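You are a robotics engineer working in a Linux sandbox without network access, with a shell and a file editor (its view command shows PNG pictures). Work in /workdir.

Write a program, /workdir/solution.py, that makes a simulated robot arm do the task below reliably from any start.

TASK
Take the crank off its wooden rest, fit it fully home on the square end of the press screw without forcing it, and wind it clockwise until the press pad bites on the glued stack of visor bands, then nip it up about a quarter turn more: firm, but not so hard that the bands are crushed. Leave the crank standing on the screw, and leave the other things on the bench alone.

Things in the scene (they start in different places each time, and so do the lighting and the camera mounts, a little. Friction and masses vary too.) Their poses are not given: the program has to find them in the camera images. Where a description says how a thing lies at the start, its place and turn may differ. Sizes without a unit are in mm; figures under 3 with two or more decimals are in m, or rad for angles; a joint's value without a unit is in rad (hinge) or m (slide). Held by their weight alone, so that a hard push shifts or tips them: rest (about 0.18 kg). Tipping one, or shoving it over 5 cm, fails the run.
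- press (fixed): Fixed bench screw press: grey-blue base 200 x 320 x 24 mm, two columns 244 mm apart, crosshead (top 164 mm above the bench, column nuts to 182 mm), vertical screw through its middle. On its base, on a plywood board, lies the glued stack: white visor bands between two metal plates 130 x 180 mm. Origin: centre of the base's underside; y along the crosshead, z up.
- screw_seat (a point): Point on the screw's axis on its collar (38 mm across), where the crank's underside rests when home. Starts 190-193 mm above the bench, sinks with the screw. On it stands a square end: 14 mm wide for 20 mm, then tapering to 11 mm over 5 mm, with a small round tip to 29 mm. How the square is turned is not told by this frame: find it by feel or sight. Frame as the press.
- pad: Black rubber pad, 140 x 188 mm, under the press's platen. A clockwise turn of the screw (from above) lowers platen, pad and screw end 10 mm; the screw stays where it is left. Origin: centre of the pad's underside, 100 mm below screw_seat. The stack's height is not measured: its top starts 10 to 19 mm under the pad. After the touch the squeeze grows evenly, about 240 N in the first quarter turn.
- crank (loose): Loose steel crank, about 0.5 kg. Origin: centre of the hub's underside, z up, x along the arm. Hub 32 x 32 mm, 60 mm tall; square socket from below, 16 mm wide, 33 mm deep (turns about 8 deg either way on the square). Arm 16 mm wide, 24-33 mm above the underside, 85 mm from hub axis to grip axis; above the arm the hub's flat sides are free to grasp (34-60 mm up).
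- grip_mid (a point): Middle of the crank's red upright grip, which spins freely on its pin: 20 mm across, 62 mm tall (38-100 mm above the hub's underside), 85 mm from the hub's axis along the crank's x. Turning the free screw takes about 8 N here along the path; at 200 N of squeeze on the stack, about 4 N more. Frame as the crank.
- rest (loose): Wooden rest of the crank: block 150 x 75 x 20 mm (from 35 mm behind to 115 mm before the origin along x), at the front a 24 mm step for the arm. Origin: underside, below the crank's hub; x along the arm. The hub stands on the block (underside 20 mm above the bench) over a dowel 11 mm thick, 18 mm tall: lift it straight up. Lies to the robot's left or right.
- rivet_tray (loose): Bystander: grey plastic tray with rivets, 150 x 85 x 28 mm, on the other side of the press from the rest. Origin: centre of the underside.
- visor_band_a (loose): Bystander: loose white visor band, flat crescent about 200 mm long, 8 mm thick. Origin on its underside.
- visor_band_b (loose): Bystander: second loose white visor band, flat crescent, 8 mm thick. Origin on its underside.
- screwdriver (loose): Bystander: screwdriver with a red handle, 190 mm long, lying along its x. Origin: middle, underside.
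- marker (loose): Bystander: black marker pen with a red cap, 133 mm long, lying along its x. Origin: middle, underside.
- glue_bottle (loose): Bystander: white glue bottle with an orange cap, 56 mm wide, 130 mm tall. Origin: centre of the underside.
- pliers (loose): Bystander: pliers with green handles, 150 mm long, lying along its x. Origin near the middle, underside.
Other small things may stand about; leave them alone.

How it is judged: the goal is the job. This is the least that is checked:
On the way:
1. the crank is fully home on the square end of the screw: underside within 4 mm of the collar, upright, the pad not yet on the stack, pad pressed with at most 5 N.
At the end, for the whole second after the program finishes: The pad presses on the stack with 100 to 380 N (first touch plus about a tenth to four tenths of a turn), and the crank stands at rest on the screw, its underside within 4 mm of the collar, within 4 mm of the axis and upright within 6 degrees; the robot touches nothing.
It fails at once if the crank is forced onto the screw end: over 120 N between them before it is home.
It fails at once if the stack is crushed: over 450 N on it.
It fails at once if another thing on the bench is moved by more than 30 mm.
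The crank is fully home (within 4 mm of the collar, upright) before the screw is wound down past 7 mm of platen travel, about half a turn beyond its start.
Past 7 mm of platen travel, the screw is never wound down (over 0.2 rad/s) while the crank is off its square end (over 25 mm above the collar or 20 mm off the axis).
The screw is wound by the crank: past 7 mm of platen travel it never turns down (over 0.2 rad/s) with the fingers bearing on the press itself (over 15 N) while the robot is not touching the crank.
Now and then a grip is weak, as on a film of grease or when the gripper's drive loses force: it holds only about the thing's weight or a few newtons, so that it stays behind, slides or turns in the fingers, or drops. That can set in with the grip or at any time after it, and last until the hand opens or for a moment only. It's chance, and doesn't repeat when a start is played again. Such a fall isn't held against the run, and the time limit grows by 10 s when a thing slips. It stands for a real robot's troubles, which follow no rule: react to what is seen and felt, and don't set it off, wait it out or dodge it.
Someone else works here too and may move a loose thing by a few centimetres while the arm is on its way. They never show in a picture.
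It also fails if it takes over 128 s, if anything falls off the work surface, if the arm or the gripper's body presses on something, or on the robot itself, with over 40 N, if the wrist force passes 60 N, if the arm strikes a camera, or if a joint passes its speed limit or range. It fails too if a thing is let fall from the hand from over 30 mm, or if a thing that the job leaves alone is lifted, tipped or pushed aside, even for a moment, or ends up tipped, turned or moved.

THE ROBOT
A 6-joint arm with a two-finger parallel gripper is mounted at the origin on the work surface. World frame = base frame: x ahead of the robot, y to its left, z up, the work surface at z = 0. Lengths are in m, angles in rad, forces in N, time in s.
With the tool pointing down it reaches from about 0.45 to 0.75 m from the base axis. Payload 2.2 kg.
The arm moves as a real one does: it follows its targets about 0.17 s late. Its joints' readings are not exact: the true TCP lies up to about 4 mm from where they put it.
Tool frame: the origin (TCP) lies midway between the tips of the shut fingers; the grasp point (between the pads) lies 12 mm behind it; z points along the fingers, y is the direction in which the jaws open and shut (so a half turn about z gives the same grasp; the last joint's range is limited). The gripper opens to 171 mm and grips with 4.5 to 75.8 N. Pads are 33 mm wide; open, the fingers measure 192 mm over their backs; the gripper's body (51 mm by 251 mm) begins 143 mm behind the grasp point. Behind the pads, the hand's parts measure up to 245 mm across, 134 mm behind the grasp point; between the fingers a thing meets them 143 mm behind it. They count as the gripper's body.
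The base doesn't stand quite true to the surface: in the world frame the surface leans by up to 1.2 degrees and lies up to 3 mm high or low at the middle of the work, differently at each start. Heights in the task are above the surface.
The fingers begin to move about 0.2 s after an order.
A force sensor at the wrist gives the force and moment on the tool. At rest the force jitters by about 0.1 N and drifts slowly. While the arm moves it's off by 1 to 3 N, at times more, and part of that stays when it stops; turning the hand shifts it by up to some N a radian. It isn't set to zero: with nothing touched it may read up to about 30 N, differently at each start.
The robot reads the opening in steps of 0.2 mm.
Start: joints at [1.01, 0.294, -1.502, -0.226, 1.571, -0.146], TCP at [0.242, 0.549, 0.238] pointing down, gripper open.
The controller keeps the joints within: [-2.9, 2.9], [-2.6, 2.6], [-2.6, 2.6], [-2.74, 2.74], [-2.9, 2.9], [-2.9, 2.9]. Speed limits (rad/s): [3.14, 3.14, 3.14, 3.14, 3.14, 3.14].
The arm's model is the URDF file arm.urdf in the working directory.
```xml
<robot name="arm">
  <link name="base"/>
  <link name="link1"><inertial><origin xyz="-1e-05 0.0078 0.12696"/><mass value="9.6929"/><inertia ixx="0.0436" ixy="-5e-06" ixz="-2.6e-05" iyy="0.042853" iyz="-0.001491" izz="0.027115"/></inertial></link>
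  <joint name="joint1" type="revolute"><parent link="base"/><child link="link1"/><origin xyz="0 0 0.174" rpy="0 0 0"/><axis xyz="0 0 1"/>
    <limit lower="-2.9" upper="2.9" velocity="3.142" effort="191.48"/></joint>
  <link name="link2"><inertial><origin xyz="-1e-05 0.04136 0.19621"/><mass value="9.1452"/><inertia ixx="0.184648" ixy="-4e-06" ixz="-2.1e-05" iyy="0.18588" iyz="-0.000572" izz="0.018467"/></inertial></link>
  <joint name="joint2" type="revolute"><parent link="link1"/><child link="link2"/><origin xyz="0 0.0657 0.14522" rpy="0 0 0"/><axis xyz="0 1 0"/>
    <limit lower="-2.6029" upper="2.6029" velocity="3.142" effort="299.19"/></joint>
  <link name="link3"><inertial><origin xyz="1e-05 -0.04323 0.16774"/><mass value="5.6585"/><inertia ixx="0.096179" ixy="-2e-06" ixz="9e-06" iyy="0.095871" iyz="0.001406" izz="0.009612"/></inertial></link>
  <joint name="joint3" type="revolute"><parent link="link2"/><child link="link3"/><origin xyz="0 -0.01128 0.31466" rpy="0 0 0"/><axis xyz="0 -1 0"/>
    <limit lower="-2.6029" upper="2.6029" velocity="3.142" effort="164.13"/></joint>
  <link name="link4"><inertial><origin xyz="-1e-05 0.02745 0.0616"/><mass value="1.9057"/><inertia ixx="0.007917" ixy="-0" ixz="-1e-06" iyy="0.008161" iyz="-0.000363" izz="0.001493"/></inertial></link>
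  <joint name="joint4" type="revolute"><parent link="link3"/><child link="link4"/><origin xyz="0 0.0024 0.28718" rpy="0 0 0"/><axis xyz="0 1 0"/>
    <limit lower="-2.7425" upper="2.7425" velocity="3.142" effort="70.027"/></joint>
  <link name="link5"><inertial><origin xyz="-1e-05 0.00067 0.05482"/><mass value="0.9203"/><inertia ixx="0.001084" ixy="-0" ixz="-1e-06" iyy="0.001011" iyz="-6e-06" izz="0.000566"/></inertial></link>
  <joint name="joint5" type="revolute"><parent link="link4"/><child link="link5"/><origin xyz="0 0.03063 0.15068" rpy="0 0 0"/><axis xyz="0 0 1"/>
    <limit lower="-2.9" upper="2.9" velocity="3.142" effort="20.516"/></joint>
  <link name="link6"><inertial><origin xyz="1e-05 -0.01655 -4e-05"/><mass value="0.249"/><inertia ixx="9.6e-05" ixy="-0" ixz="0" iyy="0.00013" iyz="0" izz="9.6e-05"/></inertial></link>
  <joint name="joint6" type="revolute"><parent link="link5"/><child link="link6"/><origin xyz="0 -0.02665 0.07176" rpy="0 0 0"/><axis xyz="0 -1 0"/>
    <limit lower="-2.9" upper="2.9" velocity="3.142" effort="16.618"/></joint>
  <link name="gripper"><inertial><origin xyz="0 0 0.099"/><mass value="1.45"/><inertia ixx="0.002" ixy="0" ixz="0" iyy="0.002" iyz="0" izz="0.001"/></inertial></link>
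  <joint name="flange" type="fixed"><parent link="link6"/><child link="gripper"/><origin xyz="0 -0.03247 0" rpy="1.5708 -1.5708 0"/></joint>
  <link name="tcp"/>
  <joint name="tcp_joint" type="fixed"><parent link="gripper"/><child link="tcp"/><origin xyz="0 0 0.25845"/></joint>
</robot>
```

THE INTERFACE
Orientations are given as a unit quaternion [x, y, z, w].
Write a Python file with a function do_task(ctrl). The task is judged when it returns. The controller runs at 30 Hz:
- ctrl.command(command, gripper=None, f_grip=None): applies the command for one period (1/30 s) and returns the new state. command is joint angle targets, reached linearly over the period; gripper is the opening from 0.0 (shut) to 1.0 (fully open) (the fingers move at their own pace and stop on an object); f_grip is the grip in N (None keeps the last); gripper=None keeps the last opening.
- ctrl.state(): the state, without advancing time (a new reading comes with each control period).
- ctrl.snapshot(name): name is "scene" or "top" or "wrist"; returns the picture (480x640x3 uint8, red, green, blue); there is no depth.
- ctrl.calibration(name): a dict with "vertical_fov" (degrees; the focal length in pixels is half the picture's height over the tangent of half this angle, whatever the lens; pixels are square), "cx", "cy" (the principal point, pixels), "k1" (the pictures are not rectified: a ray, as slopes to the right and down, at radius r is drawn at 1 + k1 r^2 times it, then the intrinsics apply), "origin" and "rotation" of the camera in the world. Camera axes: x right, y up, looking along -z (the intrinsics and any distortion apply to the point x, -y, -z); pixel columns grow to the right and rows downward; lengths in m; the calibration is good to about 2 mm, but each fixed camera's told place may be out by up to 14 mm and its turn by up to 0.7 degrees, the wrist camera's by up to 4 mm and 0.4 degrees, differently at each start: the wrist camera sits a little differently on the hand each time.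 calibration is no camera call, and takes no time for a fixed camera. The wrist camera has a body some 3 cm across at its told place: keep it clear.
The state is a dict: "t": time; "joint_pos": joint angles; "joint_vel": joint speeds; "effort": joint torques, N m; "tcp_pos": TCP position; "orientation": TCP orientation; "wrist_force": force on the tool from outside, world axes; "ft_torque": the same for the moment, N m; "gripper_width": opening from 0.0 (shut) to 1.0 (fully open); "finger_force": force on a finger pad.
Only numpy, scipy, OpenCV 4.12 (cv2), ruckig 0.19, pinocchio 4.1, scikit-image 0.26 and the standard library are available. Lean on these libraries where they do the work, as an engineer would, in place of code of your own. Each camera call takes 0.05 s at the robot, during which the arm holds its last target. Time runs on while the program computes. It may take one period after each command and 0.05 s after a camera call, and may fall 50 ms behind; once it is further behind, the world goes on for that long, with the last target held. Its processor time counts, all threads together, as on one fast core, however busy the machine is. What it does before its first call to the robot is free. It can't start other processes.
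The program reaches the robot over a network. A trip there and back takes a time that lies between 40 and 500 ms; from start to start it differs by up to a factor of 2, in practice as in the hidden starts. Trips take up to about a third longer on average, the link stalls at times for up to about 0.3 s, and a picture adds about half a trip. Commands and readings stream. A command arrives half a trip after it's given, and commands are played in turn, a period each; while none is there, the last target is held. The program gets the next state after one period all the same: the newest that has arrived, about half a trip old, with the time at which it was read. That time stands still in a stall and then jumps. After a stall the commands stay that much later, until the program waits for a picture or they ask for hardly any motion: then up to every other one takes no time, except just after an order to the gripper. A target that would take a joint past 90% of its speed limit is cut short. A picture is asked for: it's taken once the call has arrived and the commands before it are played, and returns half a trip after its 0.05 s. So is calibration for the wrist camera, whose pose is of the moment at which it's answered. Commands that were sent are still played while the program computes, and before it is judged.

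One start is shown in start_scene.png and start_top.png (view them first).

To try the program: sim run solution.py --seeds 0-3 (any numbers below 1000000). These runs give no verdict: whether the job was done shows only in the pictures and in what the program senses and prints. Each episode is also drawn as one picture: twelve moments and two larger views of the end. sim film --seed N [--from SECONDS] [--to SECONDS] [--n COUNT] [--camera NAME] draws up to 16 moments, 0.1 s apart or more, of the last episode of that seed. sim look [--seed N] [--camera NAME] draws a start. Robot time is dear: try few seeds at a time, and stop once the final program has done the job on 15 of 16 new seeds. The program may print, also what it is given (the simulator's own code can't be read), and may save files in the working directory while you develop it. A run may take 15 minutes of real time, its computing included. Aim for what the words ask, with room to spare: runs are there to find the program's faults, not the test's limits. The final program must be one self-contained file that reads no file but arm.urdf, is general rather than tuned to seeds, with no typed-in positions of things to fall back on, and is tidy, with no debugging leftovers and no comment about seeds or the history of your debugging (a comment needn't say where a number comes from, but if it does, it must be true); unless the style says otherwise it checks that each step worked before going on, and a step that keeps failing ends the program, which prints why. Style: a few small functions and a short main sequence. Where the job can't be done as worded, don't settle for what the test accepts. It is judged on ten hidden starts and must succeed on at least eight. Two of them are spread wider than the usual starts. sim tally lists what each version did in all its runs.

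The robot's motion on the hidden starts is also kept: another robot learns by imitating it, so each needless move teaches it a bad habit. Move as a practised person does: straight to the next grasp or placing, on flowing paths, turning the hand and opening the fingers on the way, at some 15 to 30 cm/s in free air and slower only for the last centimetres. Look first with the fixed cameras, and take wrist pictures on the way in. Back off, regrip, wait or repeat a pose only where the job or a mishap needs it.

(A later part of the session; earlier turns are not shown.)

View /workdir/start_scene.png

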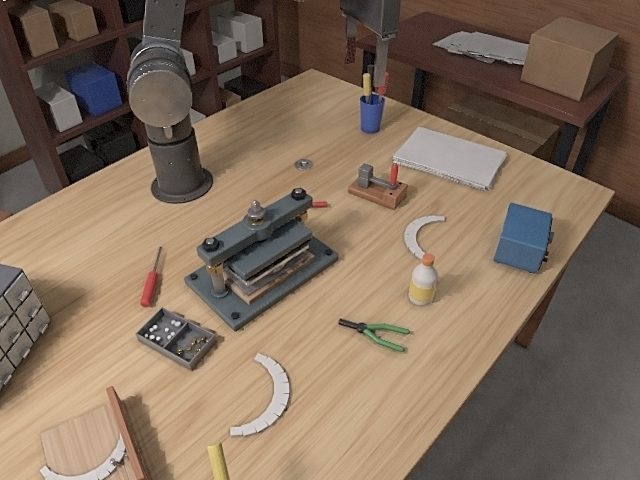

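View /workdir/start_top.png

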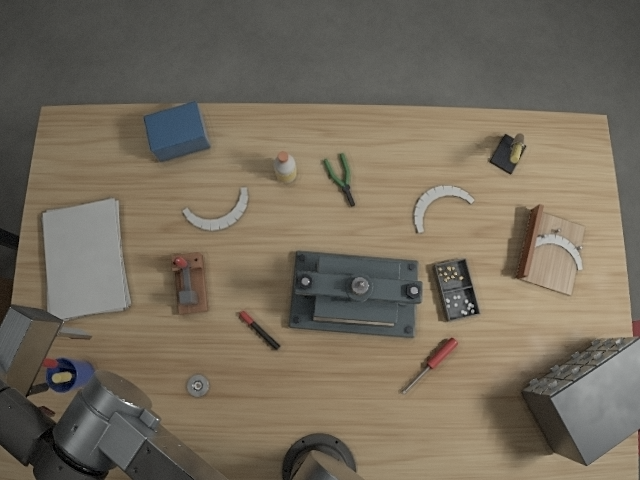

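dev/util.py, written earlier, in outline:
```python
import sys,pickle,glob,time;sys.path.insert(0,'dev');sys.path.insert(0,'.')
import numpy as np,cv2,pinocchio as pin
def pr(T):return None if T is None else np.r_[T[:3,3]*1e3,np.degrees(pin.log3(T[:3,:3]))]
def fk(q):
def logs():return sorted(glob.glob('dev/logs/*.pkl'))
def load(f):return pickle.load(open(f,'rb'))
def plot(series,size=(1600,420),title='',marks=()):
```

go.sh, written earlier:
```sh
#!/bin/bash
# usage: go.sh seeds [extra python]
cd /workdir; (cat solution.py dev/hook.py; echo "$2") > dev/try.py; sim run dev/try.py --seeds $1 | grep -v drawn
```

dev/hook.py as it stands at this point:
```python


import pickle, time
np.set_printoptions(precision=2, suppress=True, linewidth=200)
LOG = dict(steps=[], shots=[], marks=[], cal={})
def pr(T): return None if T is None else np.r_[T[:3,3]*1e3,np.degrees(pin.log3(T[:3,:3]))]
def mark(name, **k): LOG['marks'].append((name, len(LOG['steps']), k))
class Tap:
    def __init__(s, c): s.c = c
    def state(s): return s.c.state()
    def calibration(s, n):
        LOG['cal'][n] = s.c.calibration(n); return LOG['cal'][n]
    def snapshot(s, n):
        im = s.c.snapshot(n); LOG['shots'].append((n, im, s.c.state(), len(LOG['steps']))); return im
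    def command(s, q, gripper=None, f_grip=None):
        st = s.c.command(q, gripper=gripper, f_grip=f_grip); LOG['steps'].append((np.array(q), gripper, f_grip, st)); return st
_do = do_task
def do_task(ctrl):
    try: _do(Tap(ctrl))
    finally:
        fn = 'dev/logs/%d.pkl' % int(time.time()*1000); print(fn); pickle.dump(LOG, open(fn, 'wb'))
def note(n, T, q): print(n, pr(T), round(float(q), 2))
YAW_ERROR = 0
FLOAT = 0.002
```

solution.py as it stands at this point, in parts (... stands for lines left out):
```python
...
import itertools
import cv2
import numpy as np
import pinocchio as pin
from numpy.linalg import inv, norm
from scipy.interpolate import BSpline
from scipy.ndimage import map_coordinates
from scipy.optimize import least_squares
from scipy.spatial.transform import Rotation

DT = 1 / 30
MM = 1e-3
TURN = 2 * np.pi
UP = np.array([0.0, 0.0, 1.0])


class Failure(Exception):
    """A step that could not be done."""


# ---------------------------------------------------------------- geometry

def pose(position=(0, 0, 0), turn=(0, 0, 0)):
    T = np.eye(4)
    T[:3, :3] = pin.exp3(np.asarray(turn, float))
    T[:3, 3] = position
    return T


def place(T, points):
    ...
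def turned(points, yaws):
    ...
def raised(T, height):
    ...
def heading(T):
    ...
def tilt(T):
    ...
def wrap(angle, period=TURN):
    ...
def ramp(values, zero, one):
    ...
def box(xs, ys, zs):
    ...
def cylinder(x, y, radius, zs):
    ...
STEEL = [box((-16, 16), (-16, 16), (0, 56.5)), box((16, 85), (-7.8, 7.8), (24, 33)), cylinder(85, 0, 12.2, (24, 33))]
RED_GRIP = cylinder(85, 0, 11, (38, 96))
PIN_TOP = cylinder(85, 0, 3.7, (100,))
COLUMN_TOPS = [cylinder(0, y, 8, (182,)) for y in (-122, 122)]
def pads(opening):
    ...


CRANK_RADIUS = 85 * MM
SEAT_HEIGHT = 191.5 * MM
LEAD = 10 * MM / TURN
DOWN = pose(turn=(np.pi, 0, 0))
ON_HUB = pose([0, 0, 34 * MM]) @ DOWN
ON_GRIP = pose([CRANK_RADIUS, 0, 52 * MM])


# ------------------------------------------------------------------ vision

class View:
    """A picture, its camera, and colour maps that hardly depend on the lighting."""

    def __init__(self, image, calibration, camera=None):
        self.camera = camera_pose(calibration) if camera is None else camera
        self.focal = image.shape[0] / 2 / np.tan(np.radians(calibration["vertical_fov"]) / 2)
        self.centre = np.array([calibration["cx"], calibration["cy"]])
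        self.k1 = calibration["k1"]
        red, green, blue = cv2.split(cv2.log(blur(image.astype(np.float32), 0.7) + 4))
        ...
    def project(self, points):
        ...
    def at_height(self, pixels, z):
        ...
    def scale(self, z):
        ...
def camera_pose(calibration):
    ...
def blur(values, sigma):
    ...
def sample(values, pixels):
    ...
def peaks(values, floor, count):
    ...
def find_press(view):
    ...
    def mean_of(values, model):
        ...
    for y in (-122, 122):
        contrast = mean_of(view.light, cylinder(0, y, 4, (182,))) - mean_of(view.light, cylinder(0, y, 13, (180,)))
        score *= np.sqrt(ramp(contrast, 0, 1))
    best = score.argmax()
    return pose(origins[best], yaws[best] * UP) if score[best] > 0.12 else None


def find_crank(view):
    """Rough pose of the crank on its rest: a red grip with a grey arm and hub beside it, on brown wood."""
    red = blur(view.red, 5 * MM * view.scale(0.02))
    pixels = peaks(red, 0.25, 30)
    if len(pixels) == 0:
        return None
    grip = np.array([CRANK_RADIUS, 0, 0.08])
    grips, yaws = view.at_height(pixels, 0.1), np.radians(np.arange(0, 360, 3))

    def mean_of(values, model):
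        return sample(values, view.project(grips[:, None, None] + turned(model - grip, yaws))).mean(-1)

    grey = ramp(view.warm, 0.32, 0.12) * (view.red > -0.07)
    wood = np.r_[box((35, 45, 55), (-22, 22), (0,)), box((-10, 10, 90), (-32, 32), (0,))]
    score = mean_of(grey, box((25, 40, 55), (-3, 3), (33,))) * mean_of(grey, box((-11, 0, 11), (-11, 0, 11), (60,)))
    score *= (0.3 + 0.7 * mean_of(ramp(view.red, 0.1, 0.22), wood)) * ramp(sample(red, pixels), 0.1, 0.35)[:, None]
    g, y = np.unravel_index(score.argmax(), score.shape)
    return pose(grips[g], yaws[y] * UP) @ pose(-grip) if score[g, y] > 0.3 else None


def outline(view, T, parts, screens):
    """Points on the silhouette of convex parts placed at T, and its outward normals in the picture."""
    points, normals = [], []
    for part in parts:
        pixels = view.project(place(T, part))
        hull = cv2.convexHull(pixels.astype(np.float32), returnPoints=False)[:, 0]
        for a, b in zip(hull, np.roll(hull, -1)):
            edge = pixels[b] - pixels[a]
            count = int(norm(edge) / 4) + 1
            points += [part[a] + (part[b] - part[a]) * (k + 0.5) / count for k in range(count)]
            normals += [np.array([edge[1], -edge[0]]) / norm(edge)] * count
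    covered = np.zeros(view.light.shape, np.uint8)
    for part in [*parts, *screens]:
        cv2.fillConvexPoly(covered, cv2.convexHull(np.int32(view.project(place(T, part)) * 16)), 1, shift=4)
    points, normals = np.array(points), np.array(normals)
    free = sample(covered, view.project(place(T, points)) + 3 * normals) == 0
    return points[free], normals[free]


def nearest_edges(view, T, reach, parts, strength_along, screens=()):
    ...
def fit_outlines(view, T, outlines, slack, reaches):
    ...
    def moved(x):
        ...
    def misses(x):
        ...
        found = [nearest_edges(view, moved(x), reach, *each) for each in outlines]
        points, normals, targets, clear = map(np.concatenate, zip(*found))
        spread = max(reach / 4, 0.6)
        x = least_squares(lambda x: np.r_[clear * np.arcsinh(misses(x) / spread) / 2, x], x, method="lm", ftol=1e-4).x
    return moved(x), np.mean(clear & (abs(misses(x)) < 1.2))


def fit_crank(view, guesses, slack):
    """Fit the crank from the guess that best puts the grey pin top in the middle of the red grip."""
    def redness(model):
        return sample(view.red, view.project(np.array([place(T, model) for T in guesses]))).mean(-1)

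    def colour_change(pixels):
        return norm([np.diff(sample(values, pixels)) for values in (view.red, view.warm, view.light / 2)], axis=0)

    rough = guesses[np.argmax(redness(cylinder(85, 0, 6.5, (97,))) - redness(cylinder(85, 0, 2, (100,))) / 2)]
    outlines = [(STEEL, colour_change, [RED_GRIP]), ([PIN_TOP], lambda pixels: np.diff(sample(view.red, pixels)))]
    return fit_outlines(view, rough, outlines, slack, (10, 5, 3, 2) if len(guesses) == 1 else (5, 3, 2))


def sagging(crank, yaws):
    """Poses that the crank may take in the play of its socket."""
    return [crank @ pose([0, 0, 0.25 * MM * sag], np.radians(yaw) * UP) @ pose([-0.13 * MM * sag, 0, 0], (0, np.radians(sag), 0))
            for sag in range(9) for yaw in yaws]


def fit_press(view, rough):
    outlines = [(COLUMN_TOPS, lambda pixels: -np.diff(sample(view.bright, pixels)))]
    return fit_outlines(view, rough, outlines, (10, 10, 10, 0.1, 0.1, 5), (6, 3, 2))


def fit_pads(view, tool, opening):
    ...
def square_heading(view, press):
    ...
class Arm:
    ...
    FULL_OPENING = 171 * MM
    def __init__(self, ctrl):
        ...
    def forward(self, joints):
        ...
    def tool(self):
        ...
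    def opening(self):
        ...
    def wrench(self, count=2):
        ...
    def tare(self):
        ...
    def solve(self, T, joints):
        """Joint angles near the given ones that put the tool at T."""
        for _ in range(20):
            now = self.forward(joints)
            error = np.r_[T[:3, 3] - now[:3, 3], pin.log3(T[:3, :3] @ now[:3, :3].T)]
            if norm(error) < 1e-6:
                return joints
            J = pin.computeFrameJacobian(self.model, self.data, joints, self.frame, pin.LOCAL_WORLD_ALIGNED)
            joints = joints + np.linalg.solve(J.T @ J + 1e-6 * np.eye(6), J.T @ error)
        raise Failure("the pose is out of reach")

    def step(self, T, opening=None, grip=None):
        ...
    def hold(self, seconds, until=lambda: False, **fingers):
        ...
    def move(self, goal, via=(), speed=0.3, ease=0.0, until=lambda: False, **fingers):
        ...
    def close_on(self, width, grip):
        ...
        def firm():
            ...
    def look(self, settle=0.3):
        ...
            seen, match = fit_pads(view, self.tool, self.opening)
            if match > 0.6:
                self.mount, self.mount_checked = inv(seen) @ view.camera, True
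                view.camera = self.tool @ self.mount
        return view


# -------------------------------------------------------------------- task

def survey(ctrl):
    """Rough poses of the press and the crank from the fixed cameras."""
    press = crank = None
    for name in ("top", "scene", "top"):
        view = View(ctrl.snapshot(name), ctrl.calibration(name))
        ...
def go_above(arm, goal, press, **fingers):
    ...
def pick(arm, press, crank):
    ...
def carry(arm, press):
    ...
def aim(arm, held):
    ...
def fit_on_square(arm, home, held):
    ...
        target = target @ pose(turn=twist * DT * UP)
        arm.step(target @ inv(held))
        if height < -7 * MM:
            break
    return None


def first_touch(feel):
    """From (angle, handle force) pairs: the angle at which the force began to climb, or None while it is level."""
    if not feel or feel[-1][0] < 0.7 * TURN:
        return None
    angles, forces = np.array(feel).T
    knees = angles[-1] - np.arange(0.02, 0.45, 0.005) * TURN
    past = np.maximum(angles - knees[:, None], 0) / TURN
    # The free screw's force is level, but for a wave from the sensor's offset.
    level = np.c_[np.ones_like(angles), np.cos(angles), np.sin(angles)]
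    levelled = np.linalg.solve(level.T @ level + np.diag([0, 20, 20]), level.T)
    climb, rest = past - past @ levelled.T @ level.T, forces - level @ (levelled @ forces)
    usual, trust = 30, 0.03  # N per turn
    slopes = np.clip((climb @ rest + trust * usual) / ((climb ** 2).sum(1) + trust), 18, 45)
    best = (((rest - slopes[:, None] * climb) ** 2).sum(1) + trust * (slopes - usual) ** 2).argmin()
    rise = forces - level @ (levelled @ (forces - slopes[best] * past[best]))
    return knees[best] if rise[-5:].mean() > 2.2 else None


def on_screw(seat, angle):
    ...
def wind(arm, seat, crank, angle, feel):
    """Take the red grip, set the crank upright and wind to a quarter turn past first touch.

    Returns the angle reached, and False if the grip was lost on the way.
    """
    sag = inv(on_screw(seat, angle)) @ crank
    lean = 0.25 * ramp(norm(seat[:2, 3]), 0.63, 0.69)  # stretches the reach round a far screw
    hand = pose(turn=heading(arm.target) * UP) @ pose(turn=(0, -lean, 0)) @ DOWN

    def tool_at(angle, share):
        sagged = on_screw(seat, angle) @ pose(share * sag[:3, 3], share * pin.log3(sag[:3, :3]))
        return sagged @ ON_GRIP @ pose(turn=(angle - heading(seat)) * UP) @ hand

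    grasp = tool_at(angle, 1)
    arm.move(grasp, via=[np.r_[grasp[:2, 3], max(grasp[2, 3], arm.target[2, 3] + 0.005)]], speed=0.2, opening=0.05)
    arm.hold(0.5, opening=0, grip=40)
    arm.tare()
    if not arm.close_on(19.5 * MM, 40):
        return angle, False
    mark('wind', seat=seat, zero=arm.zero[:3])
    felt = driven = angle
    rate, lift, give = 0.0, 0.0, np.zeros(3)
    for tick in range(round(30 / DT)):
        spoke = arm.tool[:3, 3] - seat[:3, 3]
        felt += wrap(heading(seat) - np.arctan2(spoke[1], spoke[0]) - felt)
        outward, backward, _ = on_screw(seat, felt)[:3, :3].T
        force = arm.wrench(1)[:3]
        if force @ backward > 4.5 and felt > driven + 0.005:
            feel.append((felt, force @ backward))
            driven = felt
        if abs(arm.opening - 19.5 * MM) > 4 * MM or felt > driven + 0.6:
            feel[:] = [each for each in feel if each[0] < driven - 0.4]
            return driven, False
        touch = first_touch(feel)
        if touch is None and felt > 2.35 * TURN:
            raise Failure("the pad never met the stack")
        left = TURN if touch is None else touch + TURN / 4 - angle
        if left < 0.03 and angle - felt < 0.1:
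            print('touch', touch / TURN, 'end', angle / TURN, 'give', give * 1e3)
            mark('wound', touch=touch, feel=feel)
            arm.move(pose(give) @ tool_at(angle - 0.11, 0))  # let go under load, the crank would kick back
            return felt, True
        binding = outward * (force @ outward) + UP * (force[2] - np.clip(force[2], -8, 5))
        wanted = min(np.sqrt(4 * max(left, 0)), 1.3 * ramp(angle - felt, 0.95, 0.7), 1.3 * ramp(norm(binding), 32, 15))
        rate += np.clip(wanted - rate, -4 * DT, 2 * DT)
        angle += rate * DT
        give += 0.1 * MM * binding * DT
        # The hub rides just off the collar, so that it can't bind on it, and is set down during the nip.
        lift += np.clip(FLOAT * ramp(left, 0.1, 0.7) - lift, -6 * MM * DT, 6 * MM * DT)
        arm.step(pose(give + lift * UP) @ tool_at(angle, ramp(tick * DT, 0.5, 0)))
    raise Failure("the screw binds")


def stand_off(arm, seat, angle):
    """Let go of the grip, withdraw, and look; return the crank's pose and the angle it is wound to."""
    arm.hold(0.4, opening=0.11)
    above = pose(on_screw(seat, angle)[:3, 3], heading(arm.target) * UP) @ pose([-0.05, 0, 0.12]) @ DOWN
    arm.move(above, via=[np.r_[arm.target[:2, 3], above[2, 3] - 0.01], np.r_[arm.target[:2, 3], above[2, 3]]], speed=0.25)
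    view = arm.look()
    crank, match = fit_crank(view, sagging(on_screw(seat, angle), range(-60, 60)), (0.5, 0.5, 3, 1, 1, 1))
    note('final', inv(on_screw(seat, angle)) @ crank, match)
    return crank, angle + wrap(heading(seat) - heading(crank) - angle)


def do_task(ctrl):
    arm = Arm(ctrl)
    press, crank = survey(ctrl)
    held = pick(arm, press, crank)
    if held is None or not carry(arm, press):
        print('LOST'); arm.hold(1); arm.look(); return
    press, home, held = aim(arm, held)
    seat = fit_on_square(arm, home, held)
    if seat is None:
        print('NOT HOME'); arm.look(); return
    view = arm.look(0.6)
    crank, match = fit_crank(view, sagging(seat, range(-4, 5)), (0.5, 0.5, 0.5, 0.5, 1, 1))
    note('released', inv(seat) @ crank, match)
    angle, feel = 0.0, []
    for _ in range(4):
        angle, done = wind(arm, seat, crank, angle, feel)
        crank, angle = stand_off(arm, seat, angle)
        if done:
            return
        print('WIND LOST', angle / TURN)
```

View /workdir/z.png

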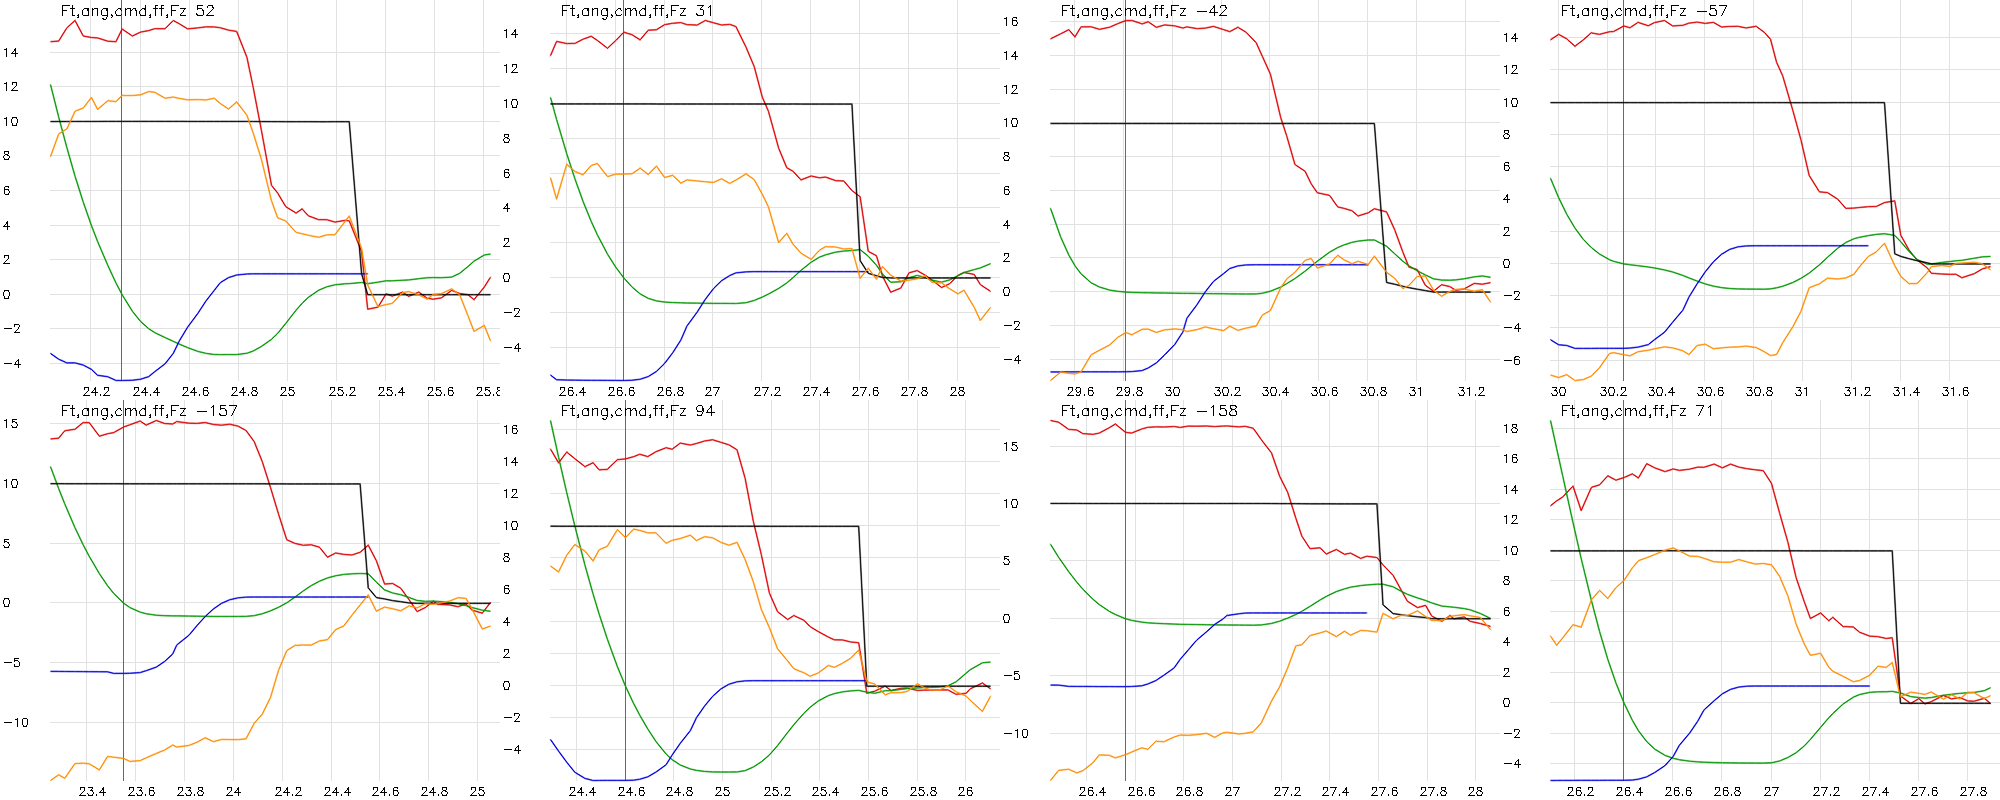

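```bash
cd /workdir; cat > dev/t16.py <<'E'
from util import *
from solution import *
for fn in logs():
    d=load(fn);S=[s[3] for s in d['steps']];mk={n:(i,k) for n,i,k in d['marks']}
    if 'carry' not in mk:continue
    F=np.array([s['wrist_force'] for s in S]);P=np.array([s['tcp_pos'] for s in S]);c=mk['carry'][0];l=d['shots'][1][3]
    z0=F[c-6:c-1,2].mean();zl=F[l+1:l+8,2].mean();h=P[:,2]-P[c,2];ii=[i for i in range(c,c+80) if .004<h[i]<.018]
    w=np.array([F[i-3:i+1,2].mean() for i in ii]);V=View(d['shots'][0][1],d['cal']['top']);C=find_crank(V);Pp=find_press(V)
    i=mk['held'][0]
    print(len(ii),'look zero',np.array([w.min(),w.mean(),w.max()])-zl,'rest',round(F[i+1:i+6,2].mean()-zl,1),'crank off',(P[c,:2]-C[:2,3])*1e3,'press off',(mk['held'][1]['press'][:2,3]-Pp[:2,3])*1e3, 'minff',round(min(s['finger_force'] for s in S[c:mk['fit'][0]]),1))
E
python dev/t16.py
```

```text
9 look zero [-6.   -5.35 -4.95] rest -5.0 crank off [-2.07  3.85] press off [-3.25  5.2 ] minff 49.7
8 look zero [-5.85 -4.82 -4.03] rest -5.0 crank off [-3.5   1.35] press off [0.81 0.82] minff 49.9
9 look zero [-5.25 -4.35 -3.79] rest -4.4 crank off [2.06 1.17] press off [1.72 1.56] minff 49.9
8 look zero [-6.43 -5.62 -4.95] rest -5.2 crank off [-10.98  -3.76] press off [-13.48  -5.94] minff 49.9
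9 look zero [-5.24 -4.36 -3.81] rest -4.4 crank off [2.04 1.18] press off [1.72 1.56] minff 49.9
8 look zero [-5.7  -4.94 -4.38] rest -4.9 crank off [-3.52  1.34] press off [0.81 0.78] minff 49.9
9 look zero [-6.3  -5.36 -4.74] rest -5.2 crank off [-2.09  3.86] press off [-3.25  5.19] minff 49.7
8 look zero [-5.64 -5.45 -5.16] rest -5.2 crank off [-10.84  -3.82] press off [-13.48  -5.89] minff 50.0
9 look zero [-6.37 -5.99 -5.53] rest -5.0 crank off [  2.55 -11.74] press off [ -0.13 -10.01] minff 49.9
8 look zero [-6.57 -5.77 -5.23] rest -5.3 crank off [ 4.63 -4.7 ] press off [ 1.86 -0.48] minff 49.8
9 look zero [-6.18 -5.43 -4.97] rest -5.1 crank off [14.72 -0.14] press off [13.14 -0.14] minff 50.0
8 look zero [-6.63 -6.01 -5.67] rest -5.8 crank off [-16.04 -14.09] press off [-12.56  -9.79] minff 50.0
8 look zero [-6.77 -6.12 -5.53] rest -5.6 crank off [ 10.17 -15.88] press off [  1.73 -14.65] minff 49.9
8 look zero [-6.17 -5.44 -4.84] rest -5.3 crank off [ 3.63 -8.07] press off [-2.03 -6.51] minff 49.8
8 look zero [-6.56 -6.22 -5.99] rest -5.5 crank off [ 8.74 11.96] press off [5.26 8.47] minff 49.9
8 look zero [-6.24 -5.48 -5.16] rest -5.4 crank off [ 15.12 -14.88] press off [ 13.64 -13.65] minff 49.7
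```

```bash
cd /workdir; cp solution.py dev/v2.py; python - <<'E'
s=open('solution.py').read()

s=s.replace('''class Failure(Exception):
    """A step that could not be done."""
''','''class Failure(Exception):
    """The job can't be carried on."""


class Mishap(Exception):
    """The crank is not where it should be, and has to be picked up afresh."""
''')

s=s.replace('''ON_GRIP = pose([CRANK_RADIUS, 0, 52 * MM])
''','''ON_GRIP = pose([CRANK_RADIUS, 0, 52 * MM])
HUB_WIDTH, GRIP_WIDTH = 32 * MM, 19.5 * MM

# How the crank may lie: on its rest; or, after a fall, standing, leaning on its arm, on a side or on its back.
ON_REST = pose(0.02 * UP)
FALLEN = [pose((support + rise) * MM * UP, np.radians(turn)) for support in (0, 22, 200) for rise, turn in (
    (0, (0, 0, 0)), (4, (0, 16, 0)), (16, (90, 0, 0)), (16, (-90, 0, 0)), (16, (0, -90, 0)))]
''')

a=s.index('def find_crank');b=s.index('def outline')
s=s[:a]+'''def find_crank(view, attitude=ON_REST):
    """Rough poses of the crank in that attitude, best first: a red grip with a grey arm and hub beside it."""
    grip = place(attitude, [CRANK_RADIUS, 0, 0.075])
    red = blur(view.red, 6 * MM * view.scale(grip[2]))
    pixels = peaks(red, 0.25, 30)
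    if len(pixels) == 0:
        return []
    grips, yaws = view.at_height(pixels, grip[2]), np.radians(np.arange(0, 360, 3))

    def mean_of(values, model):
        return sample(values, view.project(grips[:, None, None] + turned(place(attitude, model) - grip, yaws))).mean(-1)

    grey = ramp(view.warm, 0.32, 0.12) * (view.red > -0.07)
    score = mean_of(grey, box((25, 40, 55), (-3, 3), (30,))) * mean_of(grey, box((-11, 0, 11), (-11, 11), (20, 55)))
    score *= ramp(mean_of(red, box((85,), (0,), (55, 70, 85))), 0.1, 0.33)
    if attitude is ON_REST:
        wood = np.r_[box((35, 45, 55), (-22, 22), (0,)), box((-10, 10, 90), (-32, 32), (0,))]
        score *= 0.3 + 0.7 * mean_of(ramp(view.red, 0.1, 0.22), wood)
    return [pose(grips[g], yaws[score[g].argmax()] * UP) @ pose(-grip) @ attitude
            for g in np.argsort(-score.max(1))[:2] if score[g].max() > 0.25]


'''+s[b:]

a=s.index('def fit_crank');b=s.index('def fit_press')
s=s[:a]+'''def fit_crank(view, guesses, slack, reaches=(5, 3, 2)):
    """The best of the fits from all guesses, as a pose and a match."""
    def colour_change(pixels):
        return norm([np.diff(sample(values, pixels)) for values in (view.red, view.warm, view.light / 2)], axis=0)

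    outlines = [(STEEL, colour_change, [RED_GRIP]), ([PIN_TOP], lambda pixels: np.diff(sample(view.red, pixels)))]
    fits = [fit_outlines(view, T, outlines[:1 + (tilt(T) < 1.2)], slack, reaches) for T in guesses]
    return max(fits, key=lambda fit: fit[1], default=(None, 0))


def by_pin(view, guesses):
    """The guess that best puts the crank's grey pin top in the middle of its red grip."""
    def redness(model):
        return sample(view.red, view.project(np.array([place(T, model) for T in guesses]))).mean(-1)

    return guesses[np.argmax(redness(cylinder(85, 0, 6.5, (97,))) - redness(cylinder(85, 0, 2, (100,))) / 2)]


def loose_crank(view):
    """Pose of the crank on its rest or, failing that, wherever it fell."""
    crank, match = fit_crank(view, find_crank(view)[:1], (10, 10, 5, 0.6, 0.6, 6), (10, 5, 3, 2))
    if match < 0.8:
        guesses = [T for attitude in [ON_REST, *FALLEN] for T in find_crank(view, attitude)]
        crank, match = fit_crank(view, guesses, (10, 10, 10, 4, 4, 6), (20, 12, 6, 3, 2))
    if match < 0.6:
        raise Mishap("the crank is not in sight")
    return crank


def held_crank(view, tool):
    """Pose of the crank in the tool frame, allowing for its having turned or slid between the pads."""
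    pivot = pose(47 * MM * UP)
    turns = [pivot @ pose(turn=(0, np.radians(sag), 0)) @ inv(pivot) for sag in range(-3, 40)]
    guesses = [by_pin(view, [raised(tool @ inv(ON_HUB) @ turn, -slid * MM) for turn in turns]) for slid in (0, 6, 12)]
    crank, match = fit_crank(view, guesses, (2, 1, 3, 0.1, 0.7, 0.3))
    if match < 0.65:
        raise Mishap("the crank has slipped in the fingers")
    return inv(tool) @ crank


def mounted_crank(view, upright, yaws, heights=(0,)):
    """Pose of the crank on the screw, sagging in the play of its socket and turned by one of the yaws (degrees)."""
    plays = [pose(0.25 * MM * sag * UP, np.radians(yaw) * UP) @ pose([-0.13 * MM * sag, 0, 0], (0, np.radians(sag), 0))
             for sag in range(9) for yaw in yaws]
    guesses = [by_pin(view, [raised(upright, height) @ play for play in plays]) for height in heights]
    crank, match = fit_crank(view, guesses, (0.5, 0.5, 1.5, 0.5, 1, 1))
    return crank if match > 0.55 else None


'''+s[b:]

s=s.replace('''        raise Failure("the pose is out of reach")
''','''        raise Failure("the pose is out of reach")
''').replace('''            if norm(error) < 1e-6:
                return joints''','''            if norm(error) < 1e-6 and np.all(abs(joints) < self.model.upperPositionLimit - 0.01):
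                return joints''')

a=s.index('# -------------------------------------------------------------------- task');b=s.index('def first_touch')
s=s[:a]+'''# ----------------------------------------------------- fitting the crank

def survey(ctrl):
    """Rough poses of the press and the crank from the fixed cameras."""
    press, cranks = None, []
    for name in ("top", "scene", "top"):
        view = View(ctrl.snapshot(name), ctrl.calibration(name))
        press, cranks = find_press(view) if press is None else press, cranks or find_crank(view)
        if press is not None and cranks:
            return press, cranks[0]
    raise Failure("the press or the crank is not in sight")


def go_above(arm, goal, press, clear=0.28, **fingers):
    """Come down on the goal from above, passing over the press at the clear height if that is in the way."""
    start, end = arm.target[:3, 3], goal[:3, 3]
    in_the_way = norm(np.linspace(start, end, 20)[:, :2] - press[:2, 3], axis=1).min() < 0.22
    height = max(clear, end[2]) if in_the_way else end[2] + 0.04
    via = [np.r_[(0.75 * start + 0.25 * end)[:2], max(height, start[2])], np.r_[end[:2], height]]
    arm.move(goal, via, **fingers)


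def grasp_hub(arm, grasp, speed):
    """Come in along the fingers and shut them on the hub."""
    arm.hold(0.2, opening=0.056)
    arm.tare()
    lead_in = [place(grasp, [0, 0, -back]) for back in (0.07, 0.04)]
    if not arm.move(grasp, lead_in, speed, until=lambda: norm(arm.wrench()[:3]) > 10):
        arm.move(arm.tool @ pose([0, 0, -0.01]))
        raise Mishap("the fingers met something on the way to the hub")
    if not arm.close_on(HUB_WIDTH, 60):
        raise Mishap("the fingers have no firm hold of the hub")


def carry(arm, press):
    """Ease the crank off its dowel and bring it beside the screw, where the camera sees both."""
    goal = press @ pose([-0.035, 0.04, 0.25]) @ ON_HUB
    start = arm.target[:3, 3]
    way = goal[:3, 3] - start
    clear = start + way * np.clip(1 - 0.27 / norm(way[:2]), 0, 0.4)

    def slipped():
        left_behind = 5 * MM < arm.tool[2, 3] - start[2] < 18 * MM and arm.wrench(4)[2] > -2.2
        return left_behind or arm.opening < HUB_WIDTH - 5 * MM

    via = [start + min(0.09, way[2]) * UP, np.r_[clear[:2], goal[2, 3] + 0.01]]
    if not arm.move(goal, via, ease=0.018, until=slipped):
        raise Mishap("the crank slipped on the way to the press")


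def aim(arm):
    """Return the crank's pose when home on the square (None if the press isn't seen), and its pose in the hand."""
    view = arm.look()
    held, rough = held_crank(view, arm.tool), find_press(view)
    press, match = (None, 0) if rough is None else fit_press(view, rough)
    if match < 0.7:
        return None, held
    yaw = heading(press) + wrap(square_heading(view, press) - heading(press), TURN / 4)
    return pose(press[:3, 3] + SEAT_HEIGHT * UP, yaw * UP), held


def lower_on_square(arm, home, held):
    """Lower the socket over the square, yielding sideways and in twist; True if it meets the collar."""
    target, speed, heights = raised(home, 30 * MM), 0.0, []
    arm.move(target @ inv(held), via=[(home @ inv(held))[:3, 3] + 0.058 * UP], speed=0.15)
    while len(heights) < 3 / DT or heights[-1] < heights[-round(3 / DT)] - 0.7 * MM:
        height, level = (arm.tool @ held)[2, 3] - home[2, 3], target[2, 3] - home[2, 3]
        heights.append(height)
        if arm.opening < HUB_WIDTH - 5 * MM or height < -7 * MM:
            break
        if height > 29.5 * MM:
            arm.tare()
        force, moment = np.split(arm.wrench(), 2)
        if force[2] > 3.5 and height < 5 * MM:
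            arm.step(raised(target, height - level) @ inv(held))
            return True
        # The readings come late, so wherever the crank may land the target keeps only a little ahead of them.
        lowest = height - 4.5 * MM if height > 19 * MM else min(height - 3.5 * MM, 2 * MM)
        wanted = np.clip((level - lowest) / 0.1, 0, 0.025)
        if force[2] > 3:
            wanted = min(wanted, 0.15 * MM * (8 - force[2]))
        speed = min(wanted, speed + 0.1 * DT)
        target[:3, 3] += np.r_[0.12 * MM * force[:2], -speed] * DT
        twist = moment[2] + np.cross(place(arm.tool, SENSOR) - target[:3, 3], force)[2]
        if height > 15 * MM:
            target = target @ pose(turn=0.2 * np.sign(twist) * ramp(abs(twist), 0.03, 0.08) * DT * UP)
        arm.step(target @ inv(held))
    return False


def fit_on_screw(arm):
    """Fit the held crank and let go; return its pose when home and upright, and its pose as it stands."""
    beside = arm.target
    for attempt, twist in enumerate((0, 0.35, -0.35)):
        if attempt:
            arm.move(beside @ pose([0, -0.01 * attempt, 0]), via=[np.r_[arm.target[:2, 3], beside[2, 3]]] * 2, speed=0.08)
        home, held = aim(arm)
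        if home is None:
            continue
        if lower_on_square(arm, home @ pose(turn=twist * UP), held):
            height = (arm.target @ held)[2, 3] - home[2, 3]
        else:  # it may have slid home through the fingers
            height = np.clip(0, -7 * MM, 7 * MM)
        seat = pose(home[:3, 3] + height * UP, heading(arm.target @ held) * UP)
    raise Failure("the crank doesn't go on the square")


'''+s[b:]
open('solution.py','w').write(s)
E
```

```bash
cd /workdir; python - <<'E'
s=open('solution.py').read()
s=s.replace('''HUB_WIDTH, GRIP_WIDTH = 32 * MM, 19.5 * MM
''','''HUB_WIDTH, GRIP_WIDTH = 32 * MM, 19.5 * MM
SENSOR = (0, 0, -0.258)
''')
s=s.replace('''    crank, match = fit_crank(view, find_crank(view)[:1], (10, 10, 5, 0.6, 0.6, 6), (10, 5, 3, 2))
    if match < 0.8:
        guesses = [T for attitude in [ON_REST, *FALLEN] for T in find_crank(view, attitude)]
        crank, match = fit_crank(view, guesses, (10, 10, 10, 4, 4, 6), (20, 12, 6, 3, 2))
    if match < 0.6:
        raise Mishap("the crank is not in sight")
    return crank
''','''    crank, match = fit_crank(view, find_crank(view)[:1], (10, 10, 5, 0.6, 0.6, 6), (10, 5, 3, 2))
    if match < 0.8 or tilt(crank) > 0.04:
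        guesses = [T for attitude in [ON_REST, *FALLEN] for T in find_crank(view, attitude)]
        crank, match = fit_crank(view, guesses, (6, 6, 6, 3, 3, 3), (16, 10, 6, 3, 2))
    if match < 0.6:
        return None
    return crank if tilt(crank) > 0.06 else pose(crank[:3, 3], heading(crank) * UP)
''').replace('or, failing that, wherever it fell."""','or, failing that, wherever it fell; None if it isn\'t seen."""')

a=s.index('def grasp_hub');b=s.index('def carry')
s=s[:a]+'''def backed_off(tool, distance):
    return tool @ pose([0, 0, -distance])


def hub_grasp(crank, tool):
    """The tool's pose on the hub: along its axis or, if the crank lies flat, half way between that and vertical."""
    if tilt(crank) < 0.5:
        return crank @ ON_HUB
    up = np.round(crank[2, :3])
    if norm(up[:2]) != 1 or up[2]:
        raise Failure("the crank lies in a way that the hand can't take it")
    hinge = np.cross(UP, up)
    slanted = crank @ pose((48 * UP + 2 * up) * MM, hinge * TURN / 8)
    ways = [slanted @ pose(turn=np.arctan2(*side * up[1::-1]) * UP) @ DOWN for side in (1, -1)]
    return max(ways, key=lambda way: way[:3, 0] @ tool[:3, 0])


def clear_of(press, tool):
    """The tool pose, provided the hand stays off the press there."""
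    hand = np.r_[box((-17, 17), (-40, 40), (0, -60)), box((-26, 26), range(-125, 126, 25), (-146, -200))]
    local = place(inv(press) @ tool, hand)
    for half_x, half_y, top in ((0.1, 0.16, 0.024), (0.075, 0.1, 0.125), (0.028, 0.145, 0.182)):
        if np.any((abs(local[:, 0]) < half_x) & (abs(local[:, 1]) < half_y) & (local[:, 2] < top)):
            raise Failure("the crank lies too close to the press for the hand")
    return tool


def pick(arm, press, crank):
    """Look at the crank on the way in and grasp its hub; return its pose, or None if it wasn't seen."""
    go_above(arm, clear_of(press, backed_off(hub_grasp(crank, arm.target), 0.075)), press, opening=0.07)
    crank = loose_crank(arm.look())
    if crank is None:
        return None
    grasp = clear_of(press, hub_grasp(crank, arm.target))
    arm.hold(DT, opening=0.056)
    arm.tare()
    lead_in = [backed_off(grasp, 0.06)[:3, 3]]
    speed = 0.15 if tilt(crank) < 0.01 else 0.03
    if not arm.move(grasp, lead_in, speed, until=lambda: norm(arm.wrench()[:3]) > 10):
        arm.move(backed_off(arm.tool, 0.01))
        raise Mishap("the fingers met something on the way to the hub")
    if not arm.close_on(HUB_WIDTH, 60):
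        raise Mishap("the fingers have no firm hold of the hub")
    return crank


def set_down(arm, floor):
    """Lower the hand until its load lands or the tool is at the floor height, then open it and draw it back."""
    arm.hold(0.7)
    arm.tare()
    for _ in range(round(15 / DT)):
        if arm.wrench()[2] > 6 or arm.target[2, 3] < floor:
            break
        arm.step(raised(arm.target, -0.012 * DT * (arm.tool[2, 3] - arm.target[2, 3] < 4 * MM)))
    arm.step(raised(arm.target, arm.tool[2, 3] - arm.target[2, 3]))
    arm.hold(0.6, opening=0.07)
    arm.move(backed_off(arm.target, 0.075), speed=0.15)


def stand_up(arm, press, crank):
    """Stand the grasped crank upright where it lay; return its new pose."""
    upright = crank @ pose(turn=np.cross(UP, np.round(crank[2, :3])) * TURN / 4)
    upright = pose(place(crank, 0.03 * UP) - 0.016 * UP, heading(upright) * UP)
    goal = clear_of(press, upright @ inv(crank) @ arm.target)
    arm.move(raised(arm.target, 0.04), speed=0.1)
    arm.move(raised(goal, 0.015), via=[goal[:3, 3] + 0.06 * UP])
    set_down(arm, goal[2, 3] - 0.015)
    return upright


def retrieve(arm, press, crank):
    """After a mishap: put back what is still in the fingers, or look from above for where it fell."""
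    lost_at, grasp = arm.tool[:3, 3], hub_grasp(crank, arm.target)
    arm.hold(0.5)
    holding = abs(arm.opening - HUB_WIDTH) < 5 * MM
    far = norm(arm.target[:3, 3] - grasp[:3, 3]) > 0.08
    if holding and far:
        go_above(arm, raised(grasp, 0.07), press, clear=0.32)
    if holding:
        set_down(arm, grasp[2, 3] - 3 * MM)
        return crank
    arm.hold(0.4, opening=0.07)
    height = max(0.29, arm.target[2, 3])
    for spot in (lost_at, grasp[:3, 3], press[:3, 3]):
        look = pose(np.r_[spot[:2], height], np.arctan2(spot[1], spot[0]) * UP) @ pose([-0.04, 0, 0]) @ DOWN
        arm.move(look, via=[np.r_[arm.target[:2, 3], height]] * 2, opening=0.1)
        crank = loose_crank(arm.look())
        if crank is not None:
            return crank
    raise Failure("the crank is nowhere to be seen")


'''+s[b:]

a=s.index('def fit_on_screw');b=s.index('def first_touch')
s=s[:a]+'''def fit_on_screw(arm):
    """Fit the held crank and let go; return its pose when home and upright, and its pose as it stands."""
    beside = arm.target
    for attempt, twist in enumerate((0, 0.35, -0.35)):
        if attempt:
            above = np.r_[arm.target[:2, 3], beside[2, 3]]
            arm.move(beside @ pose([0, -0.01 * attempt, 0]), via=[above, above], speed=0.08)
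        home, held = aim(arm)
        if home is None:
            continue
        landed = lower_on_square(arm, home @ pose(turn=twist * UP), held)
        crank = arm.target @ held
        seat = pose(np.r_[home[:2, 3], crank[2, 3] if landed else home[2, 3]], heading(crank) * UP)
        if not landed:  # it may have slid home through the fingers
            crank = mounted_crank(arm.look(), seat, range(-4, 5), np.arange(0, 30, 6) * MM)
            if crank is None or crank[2, 3] > seat[2, 3] + 5 * MM:
                print("the crank sticks on the square; trying again")
                continue
        arm.hold(0.3, opening=0.05)
        crank = mounted_crank(arm.look(), seat, range(-4, 5))
        if crank is None or crank[2, 3] > seat[2, 3] + 5 * MM:
            raise Mishap("the crank does not stand home on the screw")
        return seat, crank
    raise Mishap("the crank does not go on the square")


def mount_crank(arm, press, crank):
    """Pick the crank up and fit it on the screw, starting afresh after a mishap."""
    for _ in range(5):
        try:
            picked = pick(arm, press, crank)
            if picked is None:
                raise Mishap("the crank is not where it was seen")
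            crank = picked
            if tilt(crank) > 0.5:
                crank = stand_up(arm, press, crank)
                continue
            carry(arm, press)
            return fit_on_screw(arm)
        except Mishap as mishap:
            print(mishap)
            crank = retrieve(arm, press, crank)
    raise Failure("the crank could not be fitted")


# ------------------------------------------------------------------ winding

'''+s[b:]

s=s.replace('''    arm.move(grasp, via=[np.r_[grasp[:2, 3], max(grasp[2, 3], arm.target[2, 3] + 0.005)]], speed=0.2, opening=0.05)
    arm.hold(0.5, opening=0, grip=40)
''','''    from_above = arm.target[2, 3] > grasp[2, 3] + 0.04
    via = [np.r_[grasp[:2, 3], arm.target[2, 3] - drop] for drop in (0, 0.02) if from_above]
    arm.move(grasp, via, speed=0.2, opening=0.05)
    arm.hold(0.5, opening=0, grip=40)
''')
s=s.replace("19.5 * MM, 40","GRIP_WIDTH, 40").replace("arm.opening - 19.5 * MM","arm.opening - GRIP_WIDTH").replace("FLOAT","2 * MM")
s='\n'.join(l for l in s.split('\n') if not l.strip().startswith(("mark(","note(","print('touch'")))
s=s.replace("tool_at(angle - 0.11, 0))  # let go under load, the crank would kick back","tool_at(angle - 0.14, 0))  # ease the load, or the crank kicks back when let go")
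a=s.index('def stand_off')
s=s[:a]+'''def stand_off(arm, seat, angle):
    """Let go of the grip, withdraw, and look; return the crank's pose and the angle it is wound to."""
    arm.hold(0.4, opening=0.05)
    above = pose(on_screw(seat, angle)[:3, 3], heading(arm.target) * UP) @ pose([-0.05, 0, 0.12]) @ DOWN
    arm.move(above, via=[np.r_[arm.target[:2, 3], above[2, 3] - drop] for drop in (0.01, 0)], speed=0.25, opening=0.11)
    crank = mounted_crank(arm.look(), on_screw(seat, angle), range(-45, 46))
    if crank is None:
        raise Failure("the crank is not seen on the screw")
    return crank, angle + wrap(heading(seat) - heading(crank) - angle)


def wind_down(arm, seat, crank):
    """Wind and nip, taking the grip again if it slips or if the crank is left askew."""
    angle, feel = 0.0, []
    for _ in range(5):
        angle, nipped = wind(arm, seat, crank, angle, feel)
        crank, angle = stand_off(arm, seat, angle)
        if nipped and tilt(crank) < np.radians(4):
            return
        print("the crank stands askew" if nipped else "the red grip slipped")
    raise Failure("the screw could not be wound home")


def do_task(ctrl):
    arm = Arm(ctrl)
    try:
        press, crank = survey(ctrl)
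        seat, crank = mount_crank(arm, press, crank)
        wind_down(arm, seat, crank)
        print("done: the stack is nipped and the crank stands on the screw")
    except Failure as failure:
        print("stopped:", failure)
'''
open('solution.py','w').write(s)
E
cat > dev/hook.py <<'E'

import pickle, time
np.set_printoptions(precision=2, suppress=True, linewidth=200)
LOG = dict(steps=[], shots=[], marks=[], cal={})
FAULT = None
def pr(T): return None if T is None else np.r_[T[:3,3]*1e3,np.degrees(pin.log3(T[:3,:3]))]
def mark(name, **k): LOG['marks'].append((name, len(LOG['steps']), k))
def since(name, n=0):
    m=[i for a,i,_ in LOG['marks'] if a==name]
    return (len(LOG['steps'])-m[n])*DT if len(m)>n else -1
def tap(name, before=None, after=None):
    f = globals()[name]
    def g(*a, **k):
        if before: before(*a, **k)
        r = f(*a, **k)
        if after: after(r, *a, **k)
        return r
    globals()[name] = g
Q=[0]
tap('fit_crank', after=lambda r,*a,**k: Q.__setitem__(0, round(float(r[1]),2)))
tap('loose_crank', after=lambda r,*a: print(' loose', pr(r), Q))
tap('held_crank', after=lambda r,*a: print(' held', pr(ON_HUB@r), Q))
tap('mounted_crank', after=lambda r,v,u,*a: print(' mounted', None if r is None else pr(inv(u)@r), Q))
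tap('carry', before=lambda *a: mark('carry'))
tap('lower_on_square', before=lambda a,h,held: mark('fit',home=h), after=lambda r,a,h,held: print(' lowered', r, pr(inv(h)@a.target@held), 'at', h[:2,3]*1e3, round(since('fit',-1+sum(m[0]=='fit' for m in LOG['marks'])),1)))
def _w(r,a,seat,c,ang,feel):
    t=first_touch(feel); mark('wound',touch=t or 0,feel=list(feel)); print(' wound', r[1], round(r[0]/TURN,3), 'touch', t and round(t/TURN,3), 'F', feel and (round(np.median([f[1] for f in feel]),1), round(feel[-1][1],1)))
tap('wind', before=lambda a,seat,*r: Q.__setitem__(slice(1,2),[]) or LOG.__setitem__('seat',seat), after=_w)
_co=Arm.close_on
def _c(s,w,g):
    r=_co(s,w,g)
    if w<.025: mark('wind',seat=LOG['seat'],zero=s.zero[:3])
    return r
Arm.close_on=_c
class Tap:
    def __init__(s, c): s.c = c; s.g=None; s.f=None; s.was=False
    def state(s): return s.c.state()
    def calibration(s, n):
        LOG['cal'][n] = s.c.calibration(n); return LOG['cal'][n]
    def snapshot(s, n):
        im = s.c.snapshot(n); LOG['shots'].append((n, im, s.c.state(), len(LOG['steps']))); return im
    def command(s, q, gripper=None, f_grip=None):
        if gripper is not None: s.g=gripper
        if f_grip is not None: s.f=f_grip
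        o = FAULT and FAULT(s)
        if o: gripper,f_grip = o.get('g',s.g), o.get('f',s.f)
        elif s.was: gripper,f_grip = s.g,s.f
        s.was=bool(o)
        st = s.c.command(q, gripper=gripper, f_grip=f_grip); LOG['steps'].append((np.array(q), gripper, f_grip, st)); return st
_do = do_task
def do_task(ctrl):
    try: _do(Tap(ctrl))
    finally:
        fn = 'dev/logs/%d.pkl' % int(time.time()*1000); print(fn); pickle.dump(LOG, open(fn, 'wb'))
E
dev/go.sh 18-21
```

```text
seed 18: ran (27.3 s, 0.18 s of it while the program computed)
  peaks (forces smoothed over 0.04 s; joint_speed as a share of its limit): {'wrist_N': 31.0, 'joint_speed': 0.32}
  printed:
     loose [462.6  343.96  18.29   0.     0.    17.84] [0.96]
     held [ 0.38 -0.23  1.55 -0.14 -0.68 -0.05] [0.88]
     lowered True [-0.02 -0.02  0.07  0.   -0.    0.  ] at [626.77  66.83] 4.3
     mounted [ 0.5   0.18 -0.67 -0.11 -0.14 -0.2 ] [0.86]
     wound True 1.562 touch 1.327 F (np.float64(9.0), np.float64(14.4))
     mounted [ 0.03  0.96 -1.16 -0.53  0.93  4.96] [0.92]
    done: the stack is nipped and the crank stands on the screw
    dev/logs/1799219263802.pkl
seed 19: ran (90.15 s, 0.65 s of it while the program computed)
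  peaks (forces smoothed over 0.04 s; joint_speed as a share of its limit): {'wrist_N': 46.91, 'joint_speed': 0.4}
  printed:
     loose [ 340.14 -356.04    7.07    0.     -0.    -14.89] [0.94]
     held [-1.83  0.85  0.38 -0.08  2.45 -0.41] [0.84]
     lowered False [-0.54  0.23 22.5  -0.    0.   -0.  ] at [ 580.88 -126.18] 5.6
     mounted [ 0.29 -0.7  23.53 -0.36  0.02 -0.25] [0.83]
    the crank sticks on the square; trying again
     held [-1.96  0.93  0.48 -0.08  2.54 -0.45] [0.83]
     lowered False [-2.42  0.1  18.83 -0.    0.   -2.6 ] at [ 580.39 -126.51] 6.3
     mounted [ 0.66 -0.77 22.93 -0.09 -1.6  -0.43] [0.79]
    the crank sticks on the square; trying again
     held [-1.75  0.87  0.72 -0.08  2.4  -0.46] [0.82]
     lowered False [-2.78 -0.33  4.31 -0.   -0.   -0.23] at [ 580.28 -126.84] 10.0
     mounted [-0.37 -0.37 10.81 -0.38  1.41  0.07] [0.89]
    the crank sticks on the square; trying again
    the crank does not go on the square
     loose [ 346.43 -356.44   12.99    0.     -0.    -14.6 ] [0.97]
    the crank slipped on the way to the press
     loose [ 346.68 -354.97   14.51    0.     -0.    -15.  ] [0.92]
     loose [ 346.36 -354.     12.04    0.     -0.    -14.57] [0.96]
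     held [-0.37  0.47 -0.6   0.05 -0.27 -0.66] [0.85]
     lowered True [-0.4  -0.3  -0.49 -0.   -0.   -0.  ] at [ 580.91 -126.14] 5.4
     mounted [-0.21 -0.87  0.72  0.28 -0.47  0.4 ] [0.85]
     wound True 1.504 touch 1.264 F (np.float64(8.8), np.float64(16.1))
     mounted [-0.02  0.79 -0.28 -0.28  1.7   8.41] [0.9]
    done: the stack is nipped and the crank stands on the screw
    dev/logs/1799219314993.pkl
seed 20: ran (48.26 s, 0.23 s of it while the program computed)
  peaks (forces smoothed over 0.04 s; joint_speed as a share of its limit): {'wrist_N': 39.65, 'joint_speed': 0.32}
  printed:
     loose [506.64 239.43  13.54   0.     0.    11.04] [0.94]
     held [-0.41  0.2  -8.36 -0.03  1.14  0.29] [0.77]
     lowered False [-0.47  0.75 -9.96  0.   -0.    0.  ] at [660.74 -98.58] 5.0
     mounted [ 0.08 -0.    1.   -0.83 -0.62 -0.12] [0.86]
     mounted [-0.83  0.37  1.27 -0.42  0.99  0.31] [0.77]
    stopped: the screw binds
    dev/logs/1799219284576.pkl
seed 21: ran (32.39 s, 0.14 s of it while the program computed)
  peaks (forces smoothed over 0.04 s; joint_speed as a share of its limit): {'wrist_N': 23.16, 'joint_speed': 0.41}
  printed:
     loose [568.29 231.17  19.55   0.    -0.   -52.99] [0.93]
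     held [-0.69 -0.48 -4.23  0.01  0.19 -0.08] [0.86]
     lowered True [ 0.28  0.4  -0.96 -0.    0.   -0.  ] at [ 658.47 -109.84] 5.3
     mounted [-0.79  0.45  2.92 -0.19  7.68 -0.14] [0.85]
     wound True 1.929 touch 1.689 F (np.float64(8.9), np.float64(14.9))
     mounted [-0.09  0.16  2.25  0.23  1.59  6.08] [0.94]
    done: the stack is nipped and the crank stands on the screw
    dev/logs/1799219268529.pkl
4 run
```

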